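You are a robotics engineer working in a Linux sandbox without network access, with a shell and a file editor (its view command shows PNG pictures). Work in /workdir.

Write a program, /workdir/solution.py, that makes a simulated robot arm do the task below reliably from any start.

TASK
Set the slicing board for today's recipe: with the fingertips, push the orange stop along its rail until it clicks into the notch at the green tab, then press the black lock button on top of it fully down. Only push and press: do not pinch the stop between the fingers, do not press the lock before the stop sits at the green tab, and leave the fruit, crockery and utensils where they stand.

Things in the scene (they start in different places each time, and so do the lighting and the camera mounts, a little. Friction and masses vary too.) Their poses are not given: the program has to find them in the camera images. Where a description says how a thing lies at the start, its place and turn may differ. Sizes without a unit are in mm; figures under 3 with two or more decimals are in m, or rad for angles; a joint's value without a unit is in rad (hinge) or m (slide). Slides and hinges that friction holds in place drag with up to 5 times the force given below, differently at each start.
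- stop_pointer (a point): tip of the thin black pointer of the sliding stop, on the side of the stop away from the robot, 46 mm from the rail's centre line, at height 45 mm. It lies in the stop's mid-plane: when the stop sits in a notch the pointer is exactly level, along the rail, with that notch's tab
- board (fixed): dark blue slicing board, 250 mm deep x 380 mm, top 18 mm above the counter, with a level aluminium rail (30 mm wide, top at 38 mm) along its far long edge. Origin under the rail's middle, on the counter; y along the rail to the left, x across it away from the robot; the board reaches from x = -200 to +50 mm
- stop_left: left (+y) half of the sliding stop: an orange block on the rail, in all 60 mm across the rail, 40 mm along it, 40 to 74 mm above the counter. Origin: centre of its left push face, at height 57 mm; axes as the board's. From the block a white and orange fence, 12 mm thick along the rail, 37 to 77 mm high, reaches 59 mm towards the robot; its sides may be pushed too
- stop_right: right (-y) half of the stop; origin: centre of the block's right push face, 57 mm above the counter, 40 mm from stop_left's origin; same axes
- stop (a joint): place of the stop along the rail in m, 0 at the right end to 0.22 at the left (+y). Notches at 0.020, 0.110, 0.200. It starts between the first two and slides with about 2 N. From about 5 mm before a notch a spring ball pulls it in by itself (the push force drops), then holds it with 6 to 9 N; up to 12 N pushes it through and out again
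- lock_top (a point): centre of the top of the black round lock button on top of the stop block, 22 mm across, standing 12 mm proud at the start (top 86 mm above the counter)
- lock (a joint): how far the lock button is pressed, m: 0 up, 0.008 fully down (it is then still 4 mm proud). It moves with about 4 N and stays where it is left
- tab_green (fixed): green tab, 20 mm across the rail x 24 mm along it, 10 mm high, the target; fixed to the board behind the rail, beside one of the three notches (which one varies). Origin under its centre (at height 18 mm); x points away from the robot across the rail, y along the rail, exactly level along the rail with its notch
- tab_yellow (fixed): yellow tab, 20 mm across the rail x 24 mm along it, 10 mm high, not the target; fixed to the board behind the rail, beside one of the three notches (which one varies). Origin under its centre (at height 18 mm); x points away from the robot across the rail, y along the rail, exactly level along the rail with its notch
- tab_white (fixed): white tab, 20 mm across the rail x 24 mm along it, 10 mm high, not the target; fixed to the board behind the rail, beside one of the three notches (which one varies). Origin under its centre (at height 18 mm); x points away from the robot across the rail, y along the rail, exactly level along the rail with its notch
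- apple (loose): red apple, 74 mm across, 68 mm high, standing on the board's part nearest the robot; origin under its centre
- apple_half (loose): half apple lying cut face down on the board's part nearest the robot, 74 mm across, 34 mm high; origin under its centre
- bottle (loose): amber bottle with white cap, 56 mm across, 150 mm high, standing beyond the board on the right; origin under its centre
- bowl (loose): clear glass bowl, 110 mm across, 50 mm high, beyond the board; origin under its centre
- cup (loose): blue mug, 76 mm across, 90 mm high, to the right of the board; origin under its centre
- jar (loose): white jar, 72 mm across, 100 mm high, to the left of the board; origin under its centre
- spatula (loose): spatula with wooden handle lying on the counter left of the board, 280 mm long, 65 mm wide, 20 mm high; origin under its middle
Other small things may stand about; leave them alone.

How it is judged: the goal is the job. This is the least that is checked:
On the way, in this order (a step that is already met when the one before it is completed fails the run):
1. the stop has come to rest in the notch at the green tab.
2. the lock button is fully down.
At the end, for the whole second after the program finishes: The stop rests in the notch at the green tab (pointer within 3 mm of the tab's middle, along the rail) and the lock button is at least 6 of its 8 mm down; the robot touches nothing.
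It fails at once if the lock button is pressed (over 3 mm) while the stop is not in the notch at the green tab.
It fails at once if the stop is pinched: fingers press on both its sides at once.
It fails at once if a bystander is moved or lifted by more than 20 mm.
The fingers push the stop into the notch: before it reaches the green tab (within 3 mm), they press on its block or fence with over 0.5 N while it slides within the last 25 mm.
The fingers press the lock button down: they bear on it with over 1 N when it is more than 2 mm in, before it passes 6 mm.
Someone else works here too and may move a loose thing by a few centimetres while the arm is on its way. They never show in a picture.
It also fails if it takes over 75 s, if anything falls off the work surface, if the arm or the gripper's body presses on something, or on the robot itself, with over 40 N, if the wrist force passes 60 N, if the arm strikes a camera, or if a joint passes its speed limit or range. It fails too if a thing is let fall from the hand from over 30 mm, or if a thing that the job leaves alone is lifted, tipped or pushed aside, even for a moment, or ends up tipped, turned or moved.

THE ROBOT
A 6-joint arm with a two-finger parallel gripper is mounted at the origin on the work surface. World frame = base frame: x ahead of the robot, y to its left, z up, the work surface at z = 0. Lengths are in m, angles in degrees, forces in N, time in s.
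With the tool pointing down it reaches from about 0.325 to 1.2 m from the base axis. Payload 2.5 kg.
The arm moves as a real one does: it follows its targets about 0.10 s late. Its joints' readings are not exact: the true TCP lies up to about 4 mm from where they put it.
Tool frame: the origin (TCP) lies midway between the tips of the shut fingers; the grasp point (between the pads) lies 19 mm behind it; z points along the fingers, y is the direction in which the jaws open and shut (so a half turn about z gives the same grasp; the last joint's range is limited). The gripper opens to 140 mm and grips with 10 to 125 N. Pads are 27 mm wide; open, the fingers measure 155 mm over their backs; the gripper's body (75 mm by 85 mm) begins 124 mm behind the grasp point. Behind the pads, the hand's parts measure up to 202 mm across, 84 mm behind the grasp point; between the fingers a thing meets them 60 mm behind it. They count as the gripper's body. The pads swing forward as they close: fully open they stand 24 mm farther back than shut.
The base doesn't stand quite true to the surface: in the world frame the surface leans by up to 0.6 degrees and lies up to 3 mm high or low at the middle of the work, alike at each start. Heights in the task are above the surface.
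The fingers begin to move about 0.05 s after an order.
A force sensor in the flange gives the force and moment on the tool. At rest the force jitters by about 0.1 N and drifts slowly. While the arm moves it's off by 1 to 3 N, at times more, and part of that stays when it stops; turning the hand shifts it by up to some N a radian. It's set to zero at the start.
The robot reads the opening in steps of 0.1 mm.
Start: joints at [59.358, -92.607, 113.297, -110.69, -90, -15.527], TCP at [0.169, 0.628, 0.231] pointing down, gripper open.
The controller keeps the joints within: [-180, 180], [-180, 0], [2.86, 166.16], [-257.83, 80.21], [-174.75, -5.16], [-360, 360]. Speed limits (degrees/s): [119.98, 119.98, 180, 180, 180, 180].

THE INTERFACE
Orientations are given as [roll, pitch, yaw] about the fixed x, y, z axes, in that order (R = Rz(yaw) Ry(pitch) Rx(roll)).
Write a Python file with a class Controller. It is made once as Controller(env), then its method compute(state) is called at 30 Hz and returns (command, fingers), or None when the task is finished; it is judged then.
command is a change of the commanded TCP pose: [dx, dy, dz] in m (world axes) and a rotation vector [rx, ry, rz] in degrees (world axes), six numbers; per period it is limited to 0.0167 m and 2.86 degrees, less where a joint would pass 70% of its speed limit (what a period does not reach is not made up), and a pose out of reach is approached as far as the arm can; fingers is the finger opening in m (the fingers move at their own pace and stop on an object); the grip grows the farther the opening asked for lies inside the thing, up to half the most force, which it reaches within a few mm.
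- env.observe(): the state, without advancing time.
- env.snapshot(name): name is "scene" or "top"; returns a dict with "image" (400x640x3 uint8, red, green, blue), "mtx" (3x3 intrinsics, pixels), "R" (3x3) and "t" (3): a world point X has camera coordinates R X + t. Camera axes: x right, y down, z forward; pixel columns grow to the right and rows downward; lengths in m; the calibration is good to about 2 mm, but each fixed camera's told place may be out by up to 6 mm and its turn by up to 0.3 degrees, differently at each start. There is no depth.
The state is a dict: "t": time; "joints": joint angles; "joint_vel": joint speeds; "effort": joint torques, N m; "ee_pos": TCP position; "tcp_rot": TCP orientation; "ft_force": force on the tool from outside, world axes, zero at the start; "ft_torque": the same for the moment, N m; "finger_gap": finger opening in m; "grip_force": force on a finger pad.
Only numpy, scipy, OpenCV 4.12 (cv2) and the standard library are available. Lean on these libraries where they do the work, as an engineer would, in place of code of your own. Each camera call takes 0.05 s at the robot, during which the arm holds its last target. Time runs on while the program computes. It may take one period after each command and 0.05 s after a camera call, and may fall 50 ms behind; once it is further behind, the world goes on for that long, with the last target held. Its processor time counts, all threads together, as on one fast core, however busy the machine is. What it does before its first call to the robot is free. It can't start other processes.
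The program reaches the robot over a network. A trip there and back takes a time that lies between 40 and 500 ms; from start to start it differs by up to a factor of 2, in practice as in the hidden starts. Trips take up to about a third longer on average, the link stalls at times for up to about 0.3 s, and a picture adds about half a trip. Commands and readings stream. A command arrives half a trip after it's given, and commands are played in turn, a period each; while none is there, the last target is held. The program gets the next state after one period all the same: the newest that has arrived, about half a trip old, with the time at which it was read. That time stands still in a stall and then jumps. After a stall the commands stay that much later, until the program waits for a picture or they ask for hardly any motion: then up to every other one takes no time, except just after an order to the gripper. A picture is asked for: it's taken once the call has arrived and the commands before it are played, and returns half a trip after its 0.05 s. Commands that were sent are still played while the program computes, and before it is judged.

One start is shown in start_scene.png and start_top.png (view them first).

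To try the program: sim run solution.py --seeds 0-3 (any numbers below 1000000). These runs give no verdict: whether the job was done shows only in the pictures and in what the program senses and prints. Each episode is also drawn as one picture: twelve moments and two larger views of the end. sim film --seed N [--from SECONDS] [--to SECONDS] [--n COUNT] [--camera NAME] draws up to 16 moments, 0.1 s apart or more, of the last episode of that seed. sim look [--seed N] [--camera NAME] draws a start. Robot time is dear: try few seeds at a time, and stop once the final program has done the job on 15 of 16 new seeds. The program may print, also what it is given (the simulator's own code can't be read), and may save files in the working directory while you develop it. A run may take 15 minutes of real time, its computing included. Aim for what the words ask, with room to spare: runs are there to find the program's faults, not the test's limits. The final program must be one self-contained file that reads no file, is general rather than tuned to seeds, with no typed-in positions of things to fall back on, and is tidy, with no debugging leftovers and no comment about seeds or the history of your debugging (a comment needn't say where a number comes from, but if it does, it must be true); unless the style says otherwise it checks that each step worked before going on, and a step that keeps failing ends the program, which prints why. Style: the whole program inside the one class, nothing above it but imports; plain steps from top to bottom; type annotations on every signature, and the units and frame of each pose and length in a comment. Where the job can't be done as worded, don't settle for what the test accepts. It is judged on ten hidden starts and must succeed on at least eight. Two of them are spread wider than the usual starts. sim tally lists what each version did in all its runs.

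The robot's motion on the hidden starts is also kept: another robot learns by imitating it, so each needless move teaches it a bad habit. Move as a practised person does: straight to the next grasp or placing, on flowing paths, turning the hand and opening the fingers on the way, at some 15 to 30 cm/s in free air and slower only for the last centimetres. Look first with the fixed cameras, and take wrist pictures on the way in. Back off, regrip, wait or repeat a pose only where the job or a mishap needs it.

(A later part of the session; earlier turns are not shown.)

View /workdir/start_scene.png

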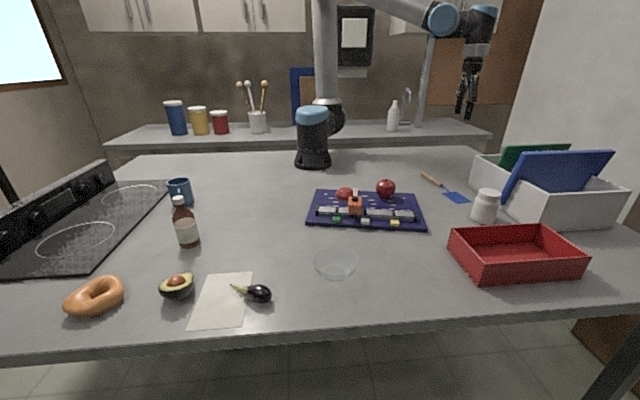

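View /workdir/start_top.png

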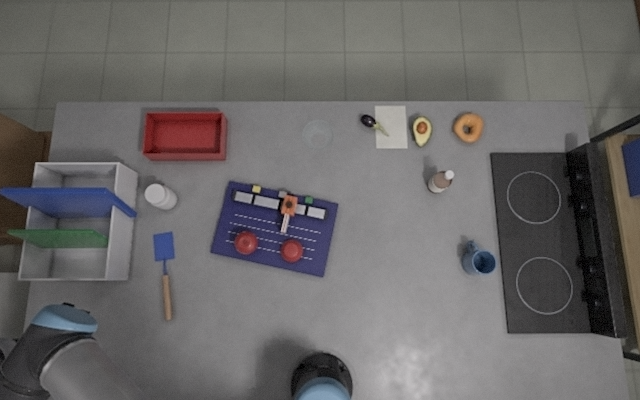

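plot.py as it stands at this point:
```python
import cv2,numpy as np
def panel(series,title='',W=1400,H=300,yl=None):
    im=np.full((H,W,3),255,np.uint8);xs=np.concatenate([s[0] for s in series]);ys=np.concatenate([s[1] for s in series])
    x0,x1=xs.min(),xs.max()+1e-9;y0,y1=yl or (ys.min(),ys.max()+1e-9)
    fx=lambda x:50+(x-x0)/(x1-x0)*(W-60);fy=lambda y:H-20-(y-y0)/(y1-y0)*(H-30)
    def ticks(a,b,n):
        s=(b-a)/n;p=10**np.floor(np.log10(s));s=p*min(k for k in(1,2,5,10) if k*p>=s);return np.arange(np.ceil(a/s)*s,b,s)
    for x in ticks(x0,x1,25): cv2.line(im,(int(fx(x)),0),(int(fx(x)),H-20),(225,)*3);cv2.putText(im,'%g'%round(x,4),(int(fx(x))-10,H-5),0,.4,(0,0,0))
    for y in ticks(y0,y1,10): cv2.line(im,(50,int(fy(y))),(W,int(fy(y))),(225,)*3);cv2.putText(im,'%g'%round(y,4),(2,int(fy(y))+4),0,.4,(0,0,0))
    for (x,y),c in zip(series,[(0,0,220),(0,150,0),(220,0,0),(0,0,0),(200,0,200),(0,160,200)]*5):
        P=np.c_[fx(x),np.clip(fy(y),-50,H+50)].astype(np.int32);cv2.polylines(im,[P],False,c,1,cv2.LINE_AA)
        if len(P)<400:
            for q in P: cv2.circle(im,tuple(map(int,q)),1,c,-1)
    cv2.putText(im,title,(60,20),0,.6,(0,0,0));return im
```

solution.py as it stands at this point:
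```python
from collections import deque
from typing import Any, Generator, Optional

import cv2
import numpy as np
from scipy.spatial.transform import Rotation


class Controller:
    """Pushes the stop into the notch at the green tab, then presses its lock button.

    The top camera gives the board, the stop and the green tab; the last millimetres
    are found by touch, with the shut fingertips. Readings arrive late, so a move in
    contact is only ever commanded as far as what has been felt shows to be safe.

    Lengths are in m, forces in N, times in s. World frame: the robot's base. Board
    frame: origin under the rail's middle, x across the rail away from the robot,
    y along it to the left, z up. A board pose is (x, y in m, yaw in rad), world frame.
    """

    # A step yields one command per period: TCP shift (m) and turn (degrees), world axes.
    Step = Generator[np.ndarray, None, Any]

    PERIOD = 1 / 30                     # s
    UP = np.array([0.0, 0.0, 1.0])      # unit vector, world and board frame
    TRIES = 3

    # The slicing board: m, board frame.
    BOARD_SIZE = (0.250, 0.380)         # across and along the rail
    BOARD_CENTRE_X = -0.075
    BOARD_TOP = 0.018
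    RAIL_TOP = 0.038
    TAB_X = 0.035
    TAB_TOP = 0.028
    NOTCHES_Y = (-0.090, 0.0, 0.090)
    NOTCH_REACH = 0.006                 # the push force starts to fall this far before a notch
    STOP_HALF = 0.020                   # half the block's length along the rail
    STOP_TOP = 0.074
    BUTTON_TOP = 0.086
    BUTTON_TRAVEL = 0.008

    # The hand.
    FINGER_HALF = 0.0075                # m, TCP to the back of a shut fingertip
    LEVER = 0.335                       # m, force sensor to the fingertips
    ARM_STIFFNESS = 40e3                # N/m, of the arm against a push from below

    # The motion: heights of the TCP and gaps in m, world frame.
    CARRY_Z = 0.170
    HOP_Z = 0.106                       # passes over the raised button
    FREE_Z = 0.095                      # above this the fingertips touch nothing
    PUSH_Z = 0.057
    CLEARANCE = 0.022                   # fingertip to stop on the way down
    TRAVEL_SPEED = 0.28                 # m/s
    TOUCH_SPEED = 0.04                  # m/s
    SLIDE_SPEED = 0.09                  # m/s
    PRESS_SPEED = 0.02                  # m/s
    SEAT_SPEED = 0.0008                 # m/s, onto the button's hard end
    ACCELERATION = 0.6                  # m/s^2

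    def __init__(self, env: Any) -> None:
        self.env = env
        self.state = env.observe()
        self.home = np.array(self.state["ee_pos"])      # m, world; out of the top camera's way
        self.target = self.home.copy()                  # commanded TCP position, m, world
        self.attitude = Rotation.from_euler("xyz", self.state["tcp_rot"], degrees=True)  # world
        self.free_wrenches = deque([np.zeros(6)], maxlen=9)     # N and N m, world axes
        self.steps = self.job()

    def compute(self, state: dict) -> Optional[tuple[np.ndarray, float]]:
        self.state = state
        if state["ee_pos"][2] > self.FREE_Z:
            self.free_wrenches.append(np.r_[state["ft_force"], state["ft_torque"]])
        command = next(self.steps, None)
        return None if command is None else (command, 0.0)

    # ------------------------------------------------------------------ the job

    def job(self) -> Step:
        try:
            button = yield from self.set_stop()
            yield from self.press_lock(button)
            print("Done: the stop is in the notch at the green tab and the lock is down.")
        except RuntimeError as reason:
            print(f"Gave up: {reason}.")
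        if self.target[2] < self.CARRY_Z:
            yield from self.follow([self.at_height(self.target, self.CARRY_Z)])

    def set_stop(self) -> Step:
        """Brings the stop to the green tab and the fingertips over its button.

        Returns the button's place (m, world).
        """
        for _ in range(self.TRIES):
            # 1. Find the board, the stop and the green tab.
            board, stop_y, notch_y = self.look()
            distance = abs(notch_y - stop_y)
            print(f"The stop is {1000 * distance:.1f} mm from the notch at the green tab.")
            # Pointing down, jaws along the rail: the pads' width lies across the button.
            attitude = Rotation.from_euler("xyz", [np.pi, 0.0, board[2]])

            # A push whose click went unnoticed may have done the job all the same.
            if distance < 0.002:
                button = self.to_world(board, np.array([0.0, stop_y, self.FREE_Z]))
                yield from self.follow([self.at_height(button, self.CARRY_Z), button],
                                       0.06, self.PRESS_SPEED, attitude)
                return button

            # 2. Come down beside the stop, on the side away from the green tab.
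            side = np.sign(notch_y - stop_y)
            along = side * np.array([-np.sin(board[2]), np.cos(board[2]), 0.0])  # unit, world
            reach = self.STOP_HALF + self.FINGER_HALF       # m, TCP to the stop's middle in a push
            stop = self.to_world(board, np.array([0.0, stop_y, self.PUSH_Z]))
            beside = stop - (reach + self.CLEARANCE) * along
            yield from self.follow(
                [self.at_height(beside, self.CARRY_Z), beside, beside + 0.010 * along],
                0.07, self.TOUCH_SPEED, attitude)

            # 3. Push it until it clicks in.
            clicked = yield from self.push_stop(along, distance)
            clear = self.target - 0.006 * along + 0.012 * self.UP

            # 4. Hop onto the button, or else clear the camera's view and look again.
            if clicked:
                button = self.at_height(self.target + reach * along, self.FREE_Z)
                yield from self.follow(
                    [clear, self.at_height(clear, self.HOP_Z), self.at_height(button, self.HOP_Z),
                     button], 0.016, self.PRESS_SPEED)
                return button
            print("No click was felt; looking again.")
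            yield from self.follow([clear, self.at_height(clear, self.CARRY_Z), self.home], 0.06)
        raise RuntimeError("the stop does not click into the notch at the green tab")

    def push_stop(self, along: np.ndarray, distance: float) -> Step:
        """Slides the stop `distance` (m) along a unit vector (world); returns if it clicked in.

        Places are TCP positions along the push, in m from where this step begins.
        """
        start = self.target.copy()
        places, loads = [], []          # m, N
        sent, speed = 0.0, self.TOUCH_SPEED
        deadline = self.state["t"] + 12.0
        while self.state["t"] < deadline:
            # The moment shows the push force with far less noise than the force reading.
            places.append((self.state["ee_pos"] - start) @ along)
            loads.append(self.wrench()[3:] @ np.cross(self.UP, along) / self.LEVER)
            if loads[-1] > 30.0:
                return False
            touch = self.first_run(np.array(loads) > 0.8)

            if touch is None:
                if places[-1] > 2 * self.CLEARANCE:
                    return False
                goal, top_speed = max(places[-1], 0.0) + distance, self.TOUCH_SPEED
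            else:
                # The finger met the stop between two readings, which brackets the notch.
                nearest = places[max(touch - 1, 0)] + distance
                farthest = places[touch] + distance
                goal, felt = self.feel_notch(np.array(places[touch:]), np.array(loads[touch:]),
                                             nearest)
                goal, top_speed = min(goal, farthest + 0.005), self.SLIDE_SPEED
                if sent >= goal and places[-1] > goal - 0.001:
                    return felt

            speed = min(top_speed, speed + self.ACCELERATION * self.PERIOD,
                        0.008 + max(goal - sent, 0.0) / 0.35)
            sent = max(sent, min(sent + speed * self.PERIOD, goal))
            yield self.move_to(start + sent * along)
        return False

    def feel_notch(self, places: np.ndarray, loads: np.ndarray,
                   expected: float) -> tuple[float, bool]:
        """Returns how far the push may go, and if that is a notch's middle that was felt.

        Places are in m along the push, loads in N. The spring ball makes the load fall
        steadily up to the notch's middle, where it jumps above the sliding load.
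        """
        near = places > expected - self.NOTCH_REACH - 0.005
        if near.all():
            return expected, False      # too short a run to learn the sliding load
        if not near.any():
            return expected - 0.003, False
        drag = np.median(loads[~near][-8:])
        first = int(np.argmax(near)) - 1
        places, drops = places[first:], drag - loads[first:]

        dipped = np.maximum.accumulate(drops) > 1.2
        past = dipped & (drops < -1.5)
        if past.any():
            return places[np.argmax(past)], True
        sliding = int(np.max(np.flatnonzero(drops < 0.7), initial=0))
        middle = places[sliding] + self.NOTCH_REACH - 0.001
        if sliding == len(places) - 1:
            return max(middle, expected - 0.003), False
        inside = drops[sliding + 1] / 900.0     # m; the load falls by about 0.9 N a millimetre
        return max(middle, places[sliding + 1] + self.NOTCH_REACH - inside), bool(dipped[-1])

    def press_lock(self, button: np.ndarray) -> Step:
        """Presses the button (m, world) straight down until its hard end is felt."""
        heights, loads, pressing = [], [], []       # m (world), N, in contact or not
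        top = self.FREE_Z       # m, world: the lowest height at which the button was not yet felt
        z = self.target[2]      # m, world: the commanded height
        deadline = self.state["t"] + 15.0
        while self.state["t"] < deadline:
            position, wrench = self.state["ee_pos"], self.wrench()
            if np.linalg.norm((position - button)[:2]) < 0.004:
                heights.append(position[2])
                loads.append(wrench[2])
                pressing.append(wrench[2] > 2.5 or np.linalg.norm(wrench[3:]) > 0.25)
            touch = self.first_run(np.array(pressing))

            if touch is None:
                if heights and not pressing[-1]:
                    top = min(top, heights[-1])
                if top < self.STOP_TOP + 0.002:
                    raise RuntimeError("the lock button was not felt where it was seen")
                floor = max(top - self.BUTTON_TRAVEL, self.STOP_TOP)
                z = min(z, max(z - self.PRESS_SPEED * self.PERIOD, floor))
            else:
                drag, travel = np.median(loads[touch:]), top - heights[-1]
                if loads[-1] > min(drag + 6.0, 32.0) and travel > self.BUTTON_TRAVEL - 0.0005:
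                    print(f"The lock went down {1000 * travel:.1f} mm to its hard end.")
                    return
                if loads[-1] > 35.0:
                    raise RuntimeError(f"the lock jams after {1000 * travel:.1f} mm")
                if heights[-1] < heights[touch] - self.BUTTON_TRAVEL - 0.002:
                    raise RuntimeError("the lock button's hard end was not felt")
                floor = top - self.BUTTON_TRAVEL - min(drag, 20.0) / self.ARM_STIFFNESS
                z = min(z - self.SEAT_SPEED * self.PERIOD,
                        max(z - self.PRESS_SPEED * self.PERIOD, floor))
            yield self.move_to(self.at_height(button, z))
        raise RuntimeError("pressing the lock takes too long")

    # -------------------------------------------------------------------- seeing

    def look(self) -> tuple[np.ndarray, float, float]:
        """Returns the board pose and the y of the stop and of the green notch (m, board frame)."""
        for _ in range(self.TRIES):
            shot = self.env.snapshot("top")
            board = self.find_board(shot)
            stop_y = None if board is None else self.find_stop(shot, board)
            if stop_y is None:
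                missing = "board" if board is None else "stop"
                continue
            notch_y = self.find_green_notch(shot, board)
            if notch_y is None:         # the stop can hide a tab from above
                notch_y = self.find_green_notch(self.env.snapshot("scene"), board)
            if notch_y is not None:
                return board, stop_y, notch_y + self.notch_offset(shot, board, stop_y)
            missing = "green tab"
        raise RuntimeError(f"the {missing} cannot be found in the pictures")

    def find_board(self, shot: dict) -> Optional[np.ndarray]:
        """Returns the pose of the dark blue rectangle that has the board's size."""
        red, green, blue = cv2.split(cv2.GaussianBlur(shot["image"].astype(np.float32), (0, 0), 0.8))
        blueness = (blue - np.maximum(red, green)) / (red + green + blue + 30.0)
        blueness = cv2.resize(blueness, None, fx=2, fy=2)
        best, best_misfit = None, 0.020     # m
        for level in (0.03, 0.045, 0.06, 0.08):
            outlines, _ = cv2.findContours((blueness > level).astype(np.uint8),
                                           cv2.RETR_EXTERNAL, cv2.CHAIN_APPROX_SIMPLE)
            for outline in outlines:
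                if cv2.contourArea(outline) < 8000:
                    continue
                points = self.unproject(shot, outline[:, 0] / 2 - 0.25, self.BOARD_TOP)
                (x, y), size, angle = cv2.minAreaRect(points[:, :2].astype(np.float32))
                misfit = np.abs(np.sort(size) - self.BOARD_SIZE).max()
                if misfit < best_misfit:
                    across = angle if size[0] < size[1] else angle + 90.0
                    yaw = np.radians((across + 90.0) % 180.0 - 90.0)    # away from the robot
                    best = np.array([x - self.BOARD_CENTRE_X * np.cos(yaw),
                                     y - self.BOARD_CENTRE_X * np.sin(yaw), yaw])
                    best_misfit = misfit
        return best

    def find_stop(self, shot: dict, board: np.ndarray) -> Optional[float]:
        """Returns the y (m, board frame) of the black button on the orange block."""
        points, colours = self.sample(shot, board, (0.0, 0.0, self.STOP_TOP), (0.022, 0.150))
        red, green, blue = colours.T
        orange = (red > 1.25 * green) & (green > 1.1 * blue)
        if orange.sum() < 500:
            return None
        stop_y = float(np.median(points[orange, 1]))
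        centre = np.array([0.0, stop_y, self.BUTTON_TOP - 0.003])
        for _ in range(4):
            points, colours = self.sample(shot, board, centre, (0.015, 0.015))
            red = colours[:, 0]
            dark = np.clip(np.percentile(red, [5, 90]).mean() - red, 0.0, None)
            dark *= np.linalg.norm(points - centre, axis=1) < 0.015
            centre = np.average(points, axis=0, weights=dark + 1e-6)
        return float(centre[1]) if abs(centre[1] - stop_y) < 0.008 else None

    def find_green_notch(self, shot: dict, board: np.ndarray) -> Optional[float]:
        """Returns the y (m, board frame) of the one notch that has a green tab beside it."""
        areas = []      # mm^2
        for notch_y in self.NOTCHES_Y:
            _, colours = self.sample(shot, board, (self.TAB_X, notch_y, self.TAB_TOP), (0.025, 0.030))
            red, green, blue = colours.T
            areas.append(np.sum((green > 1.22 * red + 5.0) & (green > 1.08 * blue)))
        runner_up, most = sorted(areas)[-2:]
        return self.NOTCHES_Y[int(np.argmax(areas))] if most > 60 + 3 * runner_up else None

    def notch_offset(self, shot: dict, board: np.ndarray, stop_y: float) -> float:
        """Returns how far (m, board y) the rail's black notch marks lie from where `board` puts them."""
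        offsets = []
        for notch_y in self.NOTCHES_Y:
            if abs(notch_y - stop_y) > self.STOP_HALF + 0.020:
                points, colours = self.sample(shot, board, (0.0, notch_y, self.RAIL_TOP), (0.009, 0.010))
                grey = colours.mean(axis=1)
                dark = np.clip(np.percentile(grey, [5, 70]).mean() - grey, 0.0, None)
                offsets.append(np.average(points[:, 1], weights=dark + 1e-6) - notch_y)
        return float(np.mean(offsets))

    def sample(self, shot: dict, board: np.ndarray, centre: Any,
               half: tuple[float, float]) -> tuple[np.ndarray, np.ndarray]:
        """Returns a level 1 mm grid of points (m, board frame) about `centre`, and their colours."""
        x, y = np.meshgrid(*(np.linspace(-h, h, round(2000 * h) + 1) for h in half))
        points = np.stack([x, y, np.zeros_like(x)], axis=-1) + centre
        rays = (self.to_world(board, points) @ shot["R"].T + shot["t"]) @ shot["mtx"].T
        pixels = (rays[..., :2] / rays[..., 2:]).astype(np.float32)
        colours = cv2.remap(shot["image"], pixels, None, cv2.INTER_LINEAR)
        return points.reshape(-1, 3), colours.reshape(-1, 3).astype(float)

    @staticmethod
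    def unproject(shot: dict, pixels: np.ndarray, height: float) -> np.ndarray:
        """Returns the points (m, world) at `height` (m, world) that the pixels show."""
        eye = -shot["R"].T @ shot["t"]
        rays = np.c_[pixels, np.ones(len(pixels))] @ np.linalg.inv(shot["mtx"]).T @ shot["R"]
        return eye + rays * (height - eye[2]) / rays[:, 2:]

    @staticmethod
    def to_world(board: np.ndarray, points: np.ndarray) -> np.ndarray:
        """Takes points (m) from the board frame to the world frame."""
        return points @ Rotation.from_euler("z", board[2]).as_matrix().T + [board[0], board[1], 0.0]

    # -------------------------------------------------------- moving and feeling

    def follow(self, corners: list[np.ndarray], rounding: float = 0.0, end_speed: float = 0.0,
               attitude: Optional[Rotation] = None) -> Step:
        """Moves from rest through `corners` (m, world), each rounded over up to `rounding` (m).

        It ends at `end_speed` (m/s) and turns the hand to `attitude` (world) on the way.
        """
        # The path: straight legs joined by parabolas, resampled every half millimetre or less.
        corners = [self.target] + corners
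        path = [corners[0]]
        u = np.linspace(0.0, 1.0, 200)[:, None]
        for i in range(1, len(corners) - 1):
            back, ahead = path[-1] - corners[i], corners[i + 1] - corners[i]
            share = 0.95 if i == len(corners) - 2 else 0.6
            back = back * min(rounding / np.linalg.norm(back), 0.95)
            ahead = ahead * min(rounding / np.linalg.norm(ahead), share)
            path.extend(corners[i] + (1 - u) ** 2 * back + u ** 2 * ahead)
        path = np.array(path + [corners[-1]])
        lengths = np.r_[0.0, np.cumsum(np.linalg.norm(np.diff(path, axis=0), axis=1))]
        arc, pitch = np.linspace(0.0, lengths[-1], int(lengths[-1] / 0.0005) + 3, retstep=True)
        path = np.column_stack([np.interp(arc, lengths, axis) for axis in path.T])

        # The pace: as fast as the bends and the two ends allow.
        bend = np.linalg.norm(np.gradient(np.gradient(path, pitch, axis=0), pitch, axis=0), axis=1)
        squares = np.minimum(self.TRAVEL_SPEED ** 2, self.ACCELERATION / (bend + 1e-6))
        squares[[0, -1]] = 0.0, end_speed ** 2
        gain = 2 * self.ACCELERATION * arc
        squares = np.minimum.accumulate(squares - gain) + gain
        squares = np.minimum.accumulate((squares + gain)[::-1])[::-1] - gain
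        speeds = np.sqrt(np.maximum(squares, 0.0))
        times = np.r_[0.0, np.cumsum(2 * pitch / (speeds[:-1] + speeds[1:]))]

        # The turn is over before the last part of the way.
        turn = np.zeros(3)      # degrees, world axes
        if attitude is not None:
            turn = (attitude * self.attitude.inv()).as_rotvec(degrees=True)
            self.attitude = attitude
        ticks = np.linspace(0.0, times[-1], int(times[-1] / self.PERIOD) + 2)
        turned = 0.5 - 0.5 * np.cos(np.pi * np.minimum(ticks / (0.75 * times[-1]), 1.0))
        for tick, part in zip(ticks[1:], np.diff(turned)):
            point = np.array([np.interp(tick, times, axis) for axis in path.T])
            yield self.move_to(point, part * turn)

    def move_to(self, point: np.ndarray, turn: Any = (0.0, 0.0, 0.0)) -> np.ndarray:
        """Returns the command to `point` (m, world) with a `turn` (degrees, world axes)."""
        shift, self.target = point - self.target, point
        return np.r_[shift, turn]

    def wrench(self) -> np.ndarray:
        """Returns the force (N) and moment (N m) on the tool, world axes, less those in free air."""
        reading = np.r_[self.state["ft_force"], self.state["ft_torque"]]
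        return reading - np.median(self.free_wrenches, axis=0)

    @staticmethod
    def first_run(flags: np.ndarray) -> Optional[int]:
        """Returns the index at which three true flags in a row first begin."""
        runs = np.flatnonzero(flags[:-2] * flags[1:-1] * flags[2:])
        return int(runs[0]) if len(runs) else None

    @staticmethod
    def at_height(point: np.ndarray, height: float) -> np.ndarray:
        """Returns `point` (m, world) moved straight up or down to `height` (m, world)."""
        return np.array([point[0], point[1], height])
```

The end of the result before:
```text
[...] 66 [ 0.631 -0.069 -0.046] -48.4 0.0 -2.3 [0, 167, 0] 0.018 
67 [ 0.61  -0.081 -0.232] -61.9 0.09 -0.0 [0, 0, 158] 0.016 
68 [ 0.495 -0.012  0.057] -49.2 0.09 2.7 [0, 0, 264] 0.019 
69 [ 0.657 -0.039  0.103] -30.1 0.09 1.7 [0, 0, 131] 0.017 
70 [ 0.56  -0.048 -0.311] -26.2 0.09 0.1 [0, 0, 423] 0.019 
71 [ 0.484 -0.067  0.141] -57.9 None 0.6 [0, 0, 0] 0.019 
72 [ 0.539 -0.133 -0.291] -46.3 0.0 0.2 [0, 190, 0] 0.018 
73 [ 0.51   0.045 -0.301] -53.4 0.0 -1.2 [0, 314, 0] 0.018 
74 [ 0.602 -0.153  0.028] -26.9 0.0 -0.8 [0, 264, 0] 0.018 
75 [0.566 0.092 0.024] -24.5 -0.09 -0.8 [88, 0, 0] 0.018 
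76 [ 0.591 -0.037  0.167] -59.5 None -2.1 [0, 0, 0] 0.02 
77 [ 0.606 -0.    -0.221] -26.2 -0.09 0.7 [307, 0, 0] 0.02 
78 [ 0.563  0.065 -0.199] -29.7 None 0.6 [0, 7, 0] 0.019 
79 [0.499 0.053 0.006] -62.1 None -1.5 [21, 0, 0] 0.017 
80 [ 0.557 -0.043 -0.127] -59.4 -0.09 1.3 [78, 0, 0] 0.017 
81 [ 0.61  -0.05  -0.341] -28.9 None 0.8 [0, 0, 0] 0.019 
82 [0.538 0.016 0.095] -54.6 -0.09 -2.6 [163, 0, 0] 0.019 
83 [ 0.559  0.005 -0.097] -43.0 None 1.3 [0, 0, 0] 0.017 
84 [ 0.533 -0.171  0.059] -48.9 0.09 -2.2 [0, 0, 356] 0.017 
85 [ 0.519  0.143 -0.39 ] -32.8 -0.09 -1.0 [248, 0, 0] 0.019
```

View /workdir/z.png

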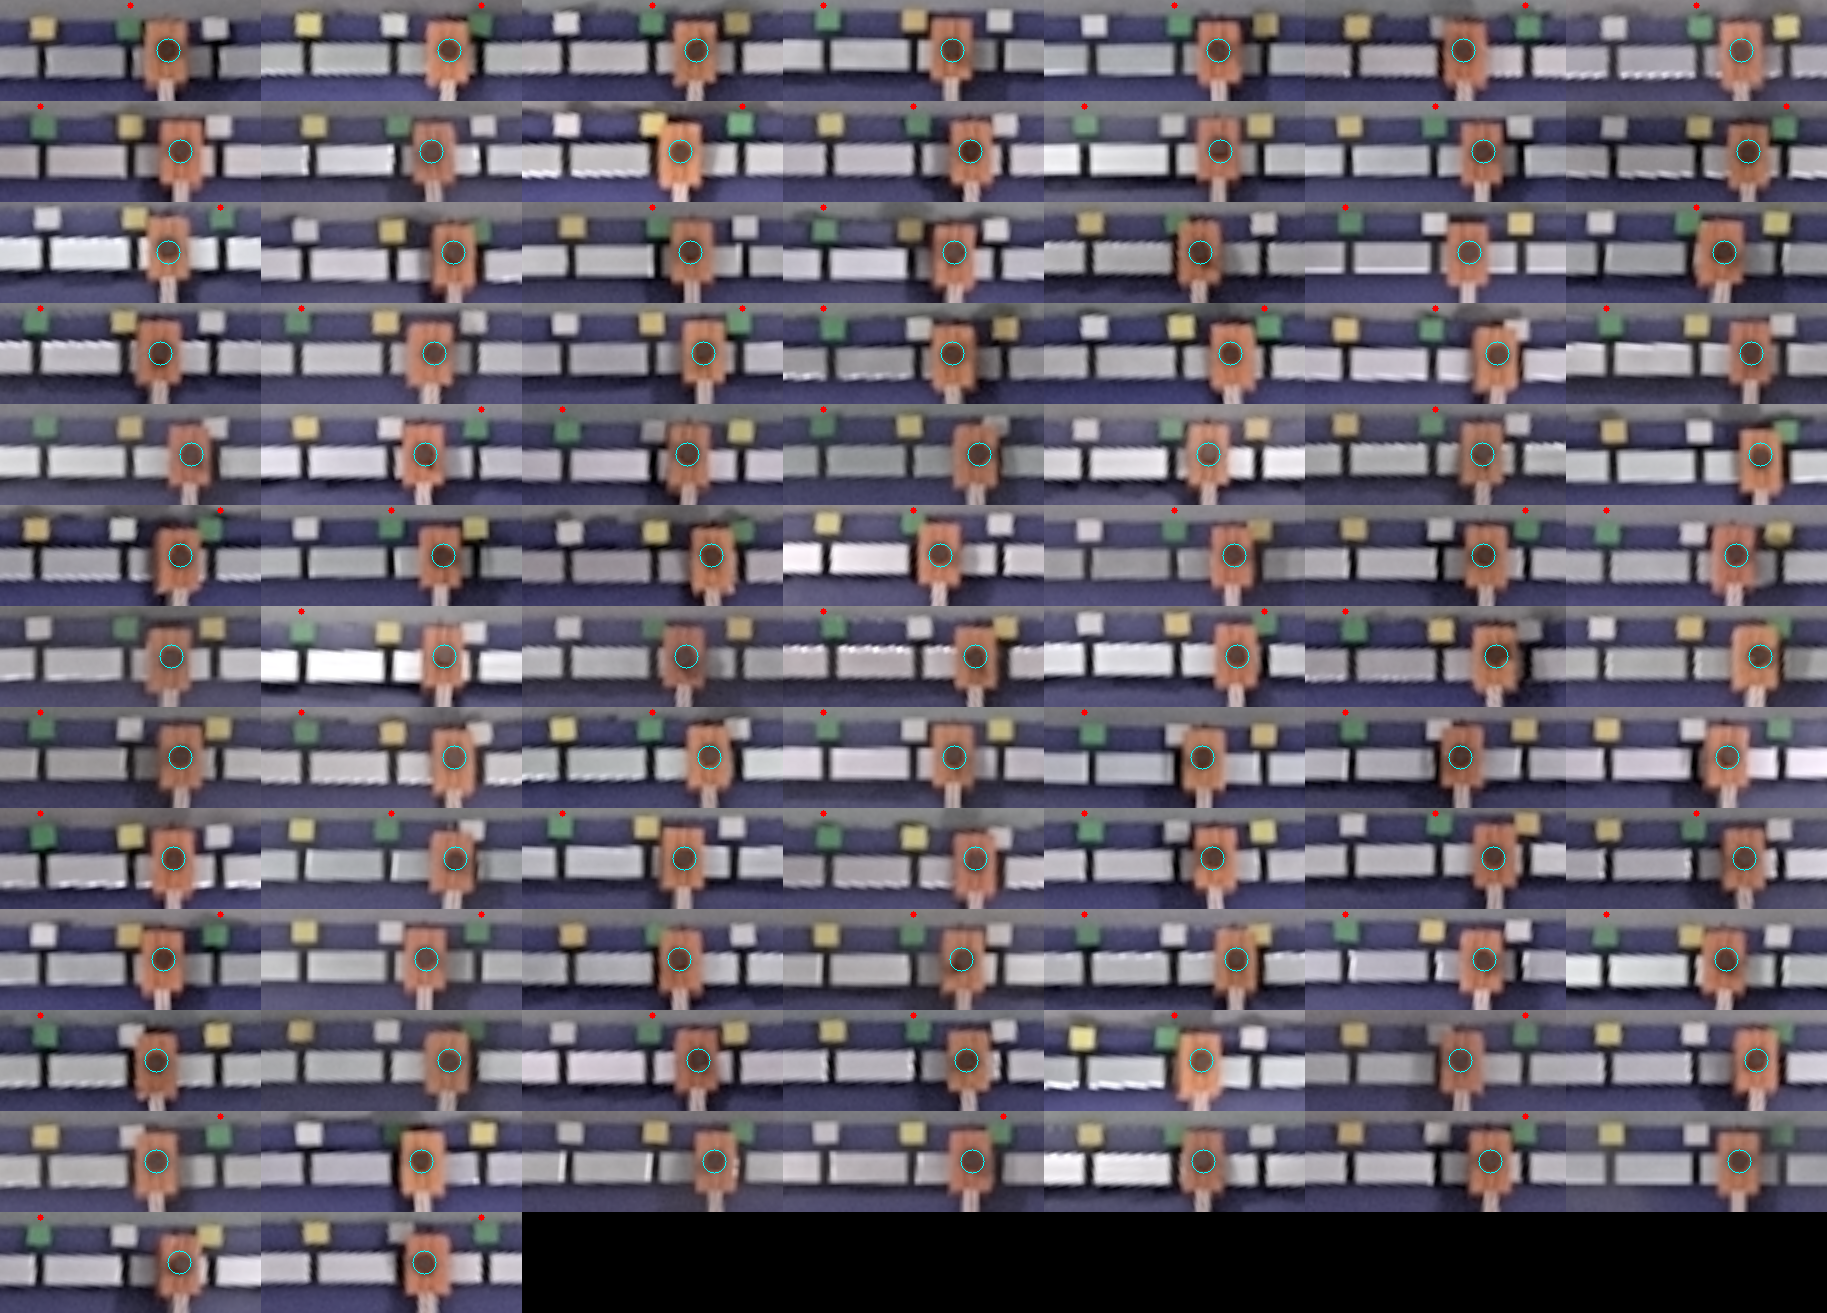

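```bash
cd /workdir; cat > vt2.py <<'E'
exec(open('vt.py').read().split('tiles=[]')[0])
def sc(s,b):
    rail=c.sample(s,b,(0,0,c.RAIL_TOP),(.008,.14))[1]
    w=np.median((rail+1)/(rail+1).mean(1,keepdims=True),0)
    ar=[]
    for n in c.NOTCHES_Y:
        r,g,bl=(c.sample(s,b,(c.TAB_X,n,c.TAB_TOP),(.02,.03))[1]/w).T
        ar.append(np.sort(g-np.maximum(r,bl))[-80:].mean())
    return np.round(ar,1)
out=[]
for i,s in enumerate(shots):
    b=c.find_board(s);a=sc(s,b);out.append((np.diff(np.sort(a))[1],i,a))
    if i<6: print(i,a,sc(D[i]['scene'],b))
for o in sorted(out)[:20]: print(o)
print(max(np.sort(o[2])[1] for o in out), max(np.diff(np.sort(o[2]))[0] for o in out))
E
python3 vt2.py
```

```text
0 [-0.1 29.6 -1.6] [ 2.7 36.2 -5. ]
1 [28.4 -0.7 -1.7] [24.2  2.5  0.7]
2 [ 1.2 33.6  2. ] [-0.6 24.4  3. ]
3 [ 0.4 -3.3 33.7] [ 9.9  2.1 45.7]
4 [-2.6 34.4 -2.2] [-2.6 34.5  1.2]
5 [34.3  1.   1.8] [22.3  2.9 -2.1]
(np.float64(13.8), 78, array([-0.2, 16.8,  3. ]))
(np.float64(17.2), 83, array([16.8, -0.5, -0.4]))
(np.float64(17.4), 71, array([16. , -1.4, -1.5]))
(np.float64(20.099999999999998), 15, array([21.2, -0. ,  1.1]))
(np.float64(21.400000000000002), 81, array([ 2.4, 23.8,  1.8]))
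(np.float64(21.5), 44, array([-3.9, 19.3, -2.2]))
(np.float64(22.299999999999997), 31, array([-0.4, -0.5, 21.9]))
(np.float64(23.1), 52, array([ 3.7,  5.2, 28.3]))
(np.float64(23.2), 28, array([-2.4, -2.9, 20.8]))
(np.float64(23.2), 48, array([21. , -3.8, -2.2]))
(np.float64(23.5), 42, array([-0.9, 23.3, -0.2]))
(np.float64(23.599999999999998), 72, array([ 1.2, 27.9,  4.3]))
(np.float64(23.8), 18, array([-1.5, 22.3, -1.9]))
(np.float64(23.9), 37, array([28.7,  1.1,  4.8]))
(np.float64(24.3), 32, array([-1.1, 23.2, -2. ]))
(np.float64(24.6), 65, array([-1.5, 23.1, -1.6]))
(np.float64(24.7), 67, array([-3.1, -1.5, 23.2]))
(np.float64(24.9), 49, array([-1.9,  0.3, 25.2]))
(np.float64(24.9), 76, array([24.4, -0.5, -0.7]))
(np.float64(25.4), 79, array([25.4, -3.2, -0. ]))
5.2 5.0
```

```bash
cd /workdir; python3 - <<'E'
s=open('solution.py').read()
a=s.index('        """Returns the y (m, board frame) of the one notch'); b=s.index('    def notch_offset')
s=s[:a]+'''        """Returns the y (m, board frame) of the notch whose tab is clearly the greenest."""
        _, rail = self.sample(shot, board, (0.0, 0.0, self.RAIL_TOP), (0.008, 0.140))
        tint = np.median((rail + 1) / (rail + 1).mean(axis=1, keepdims=True), axis=0)
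        scores = []
        for notch_y in self.NOTCHES_Y:
            _, colours = self.sample(shot, board, (self.TAB_X, notch_y, self.TAB_TOP), (0.02, 0.03))
            red, green, blue = (colours / tint).T
            scores.append(np.sort(green - np.maximum(red, blue))[-80:].mean())
        runner_up, best = sorted(scores)[-2:]
        return self.NOTCHES_Y[int(np.argmax(scores))] if best > runner_up + 10.0 else None

'''+s[b:]
open('solution.py','w').write(s)
E
cat > tail.py <<'E'

import pickle, glob
Base=Controller
class Controller(Base):
    def __init__(self, env):
        self.log=[]; self.ph='go'; self.info={}; self.fn='/workdir/data/r%03d.pkl'%len(glob.glob('/workdir/data/r*.pkl')); super().__init__(env); print(self.fn)
    def look(self):
        r=super().look(); self.info.setdefault('look',r); return r
    def push_stop(self, along, distance):
        self.ph='push'; self.info.update(along=along,distance=distance,start=self.target.copy())
        r=yield from super().push_stop(along,distance); self.ph='hop'; return r
    def press_lock(self,b):
        self.ph='press'; yield from super().press_lock(b); self.ph='up'
    def compute(self,s):
        r=super().compute(s); self.log.append((self.ph,self.target.copy(),dict(s),self.wrench()))
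        if r is None: self.info['end']=self.env.snapshot('scene')
        if r is None or len(self.log)%30==0: pickle.dump((self.info,self.log),open(self.fn,'wb'))
        return r
E
cat > an.py <<'E'
import pickle,numpy as np,sys,cv2,glob
from plot import panel
rows=[]
for fn in sorted(glob.glob('data/r*.pkl'))[-int(sys.argv[1]):]:
    info,log=pickle.load(open(fn,'rb'))
    ph=np.array([l[0] for l in log]);cmd=np.array([l[1] for l in log]);g=lambda k:np.array([l[2][k] for l in log]);w=np.array([l[3] for l in log])
    t,p=g('t'),g('ee_pos');al=info['along'];s=(p-info['start'])@al*1e3;ld=w[:,3:]@np.cross([0,0,1],al)/.335
    k=((ph=='push')|(ph=='hop'))&(p[:,2]<.06);j=((ph=='press')|(ph=='up'))&(p[:,2]<.1)
    i=np.flatnonzero(k&(ld>.8))[0];c=(s[i]+s[i-1])/2;D=info['distance']*1e3
    print(fn,'D %.1f contact err %.1f end-expected %.1f drag %.1f peak %.1f | Fz peak %.1f zmin %.1f'%(D,c-12,s[k].max()-c-D,np.median(ld[i:i+8]),ld[k].max(),w[j,2].max(),p[j,2].min()*1e3), 'times',[round(t[ph==q][0],1) for q in('push','hop','press','up') if (ph==q).any()],round(t[-1],1))
    v=np.linalg.norm(np.diff(cmd,axis=0),axis=1)*30
    e=k&(s-c-D>-30)
    f=lambda ser,ti,yl=None:panel(ser,ti,W=480,H=230,yl=yl)
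    rows.append(np.hstack([f([(s[k]-c-D,ld[k])],fn),f([(s[e]-c-D,ld[e])],''),f([(p[j,2]*1e3,w[j,2]),(p[j,2]*1e3,np.linalg.norm(w[j,3:],axis=1))],'press'),f([(np.arange(len(v))/30,v*100)],'cm/s')]))
cv2.imwrite('z.png',np.vstack(rows))
E
cat solution.py tail.py > dev.py; sim run dev.py --seeds 0-3; python3 an.py 4
```

View /workdir/z.png

```text
seed 0: ran (11.62 s)
  peaks (forces smoothed over 0.04 s; joint_speed as a share of its limit): {'wrist_N': 25.55, 'joint_speed': 0.37}
  printed:
    /workdir/data/r000.pkl
    The stop is 43.6 mm from the notch at the green tab.
    The lock went down 8.5 mm to its hard end.
    Done: the stop is in the notch at the green tab and the lock is down.
seed 1: ran (11.49 s)
  peaks (forces smoothed over 0.04 s; joint_speed as a share of its limit): {'wrist_N': 24.78, 'joint_speed': 0.27}
  printed:
    /workdir/data/r000.pkl
    The stop is 32.1 mm from the notch at the green tab.
    The lock went down 9.0 mm to its hard end.
    Done: the stop is in the notch at the green tab and the lock is down.
seed 2: ran (11.88 s)
  peaks (forces smoothed over 0.04 s; joint_speed as a share of its limit): {'wrist_N': 24.79, 'joint_speed': 0.29}
  printed:
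    /workdir/data/r000.pkl
    The stop is 39.2 mm from the notch at the green tab.
    The lock went down 8.3 mm to its hard end.
    Done: the stop is in the notch at the green tab and the lock is down.
seed 3: ran (12.72 s)
  peaks (forces smoothed over 0.04 s; joint_speed as a share of its limit): {'wrist_N': 26.35, 'joint_speed': 0.32}
  printed:
    /workdir/data/r000.pkl
    The stop is 129.8 mm from the notch at the green tab.
    The lock went down 8.3 mm to its hard end.
    Done: the stop is in the notch at the green tab and the lock is down.
seed 0 drawn, picture: /workdir/pics/film_12_0.png
seed 1 drawn, picture: /workdir/pics/film_12_1.png
seed 2 drawn, picture: /workdir/pics/film_12_2.png
seed 3 drawn, picture: /workdir/pics/film_12_3.png
4 run
data/r000.pkl D 129.8 contact err 5.5 end-expected 0.1 drag 5.5 peak 10.1 | Fz peak 23.0 zmin 76.5 times [np.float64(3.9), np.float64(7.2), np.float64(8.1), np.float64(10.1)] 10.9
```

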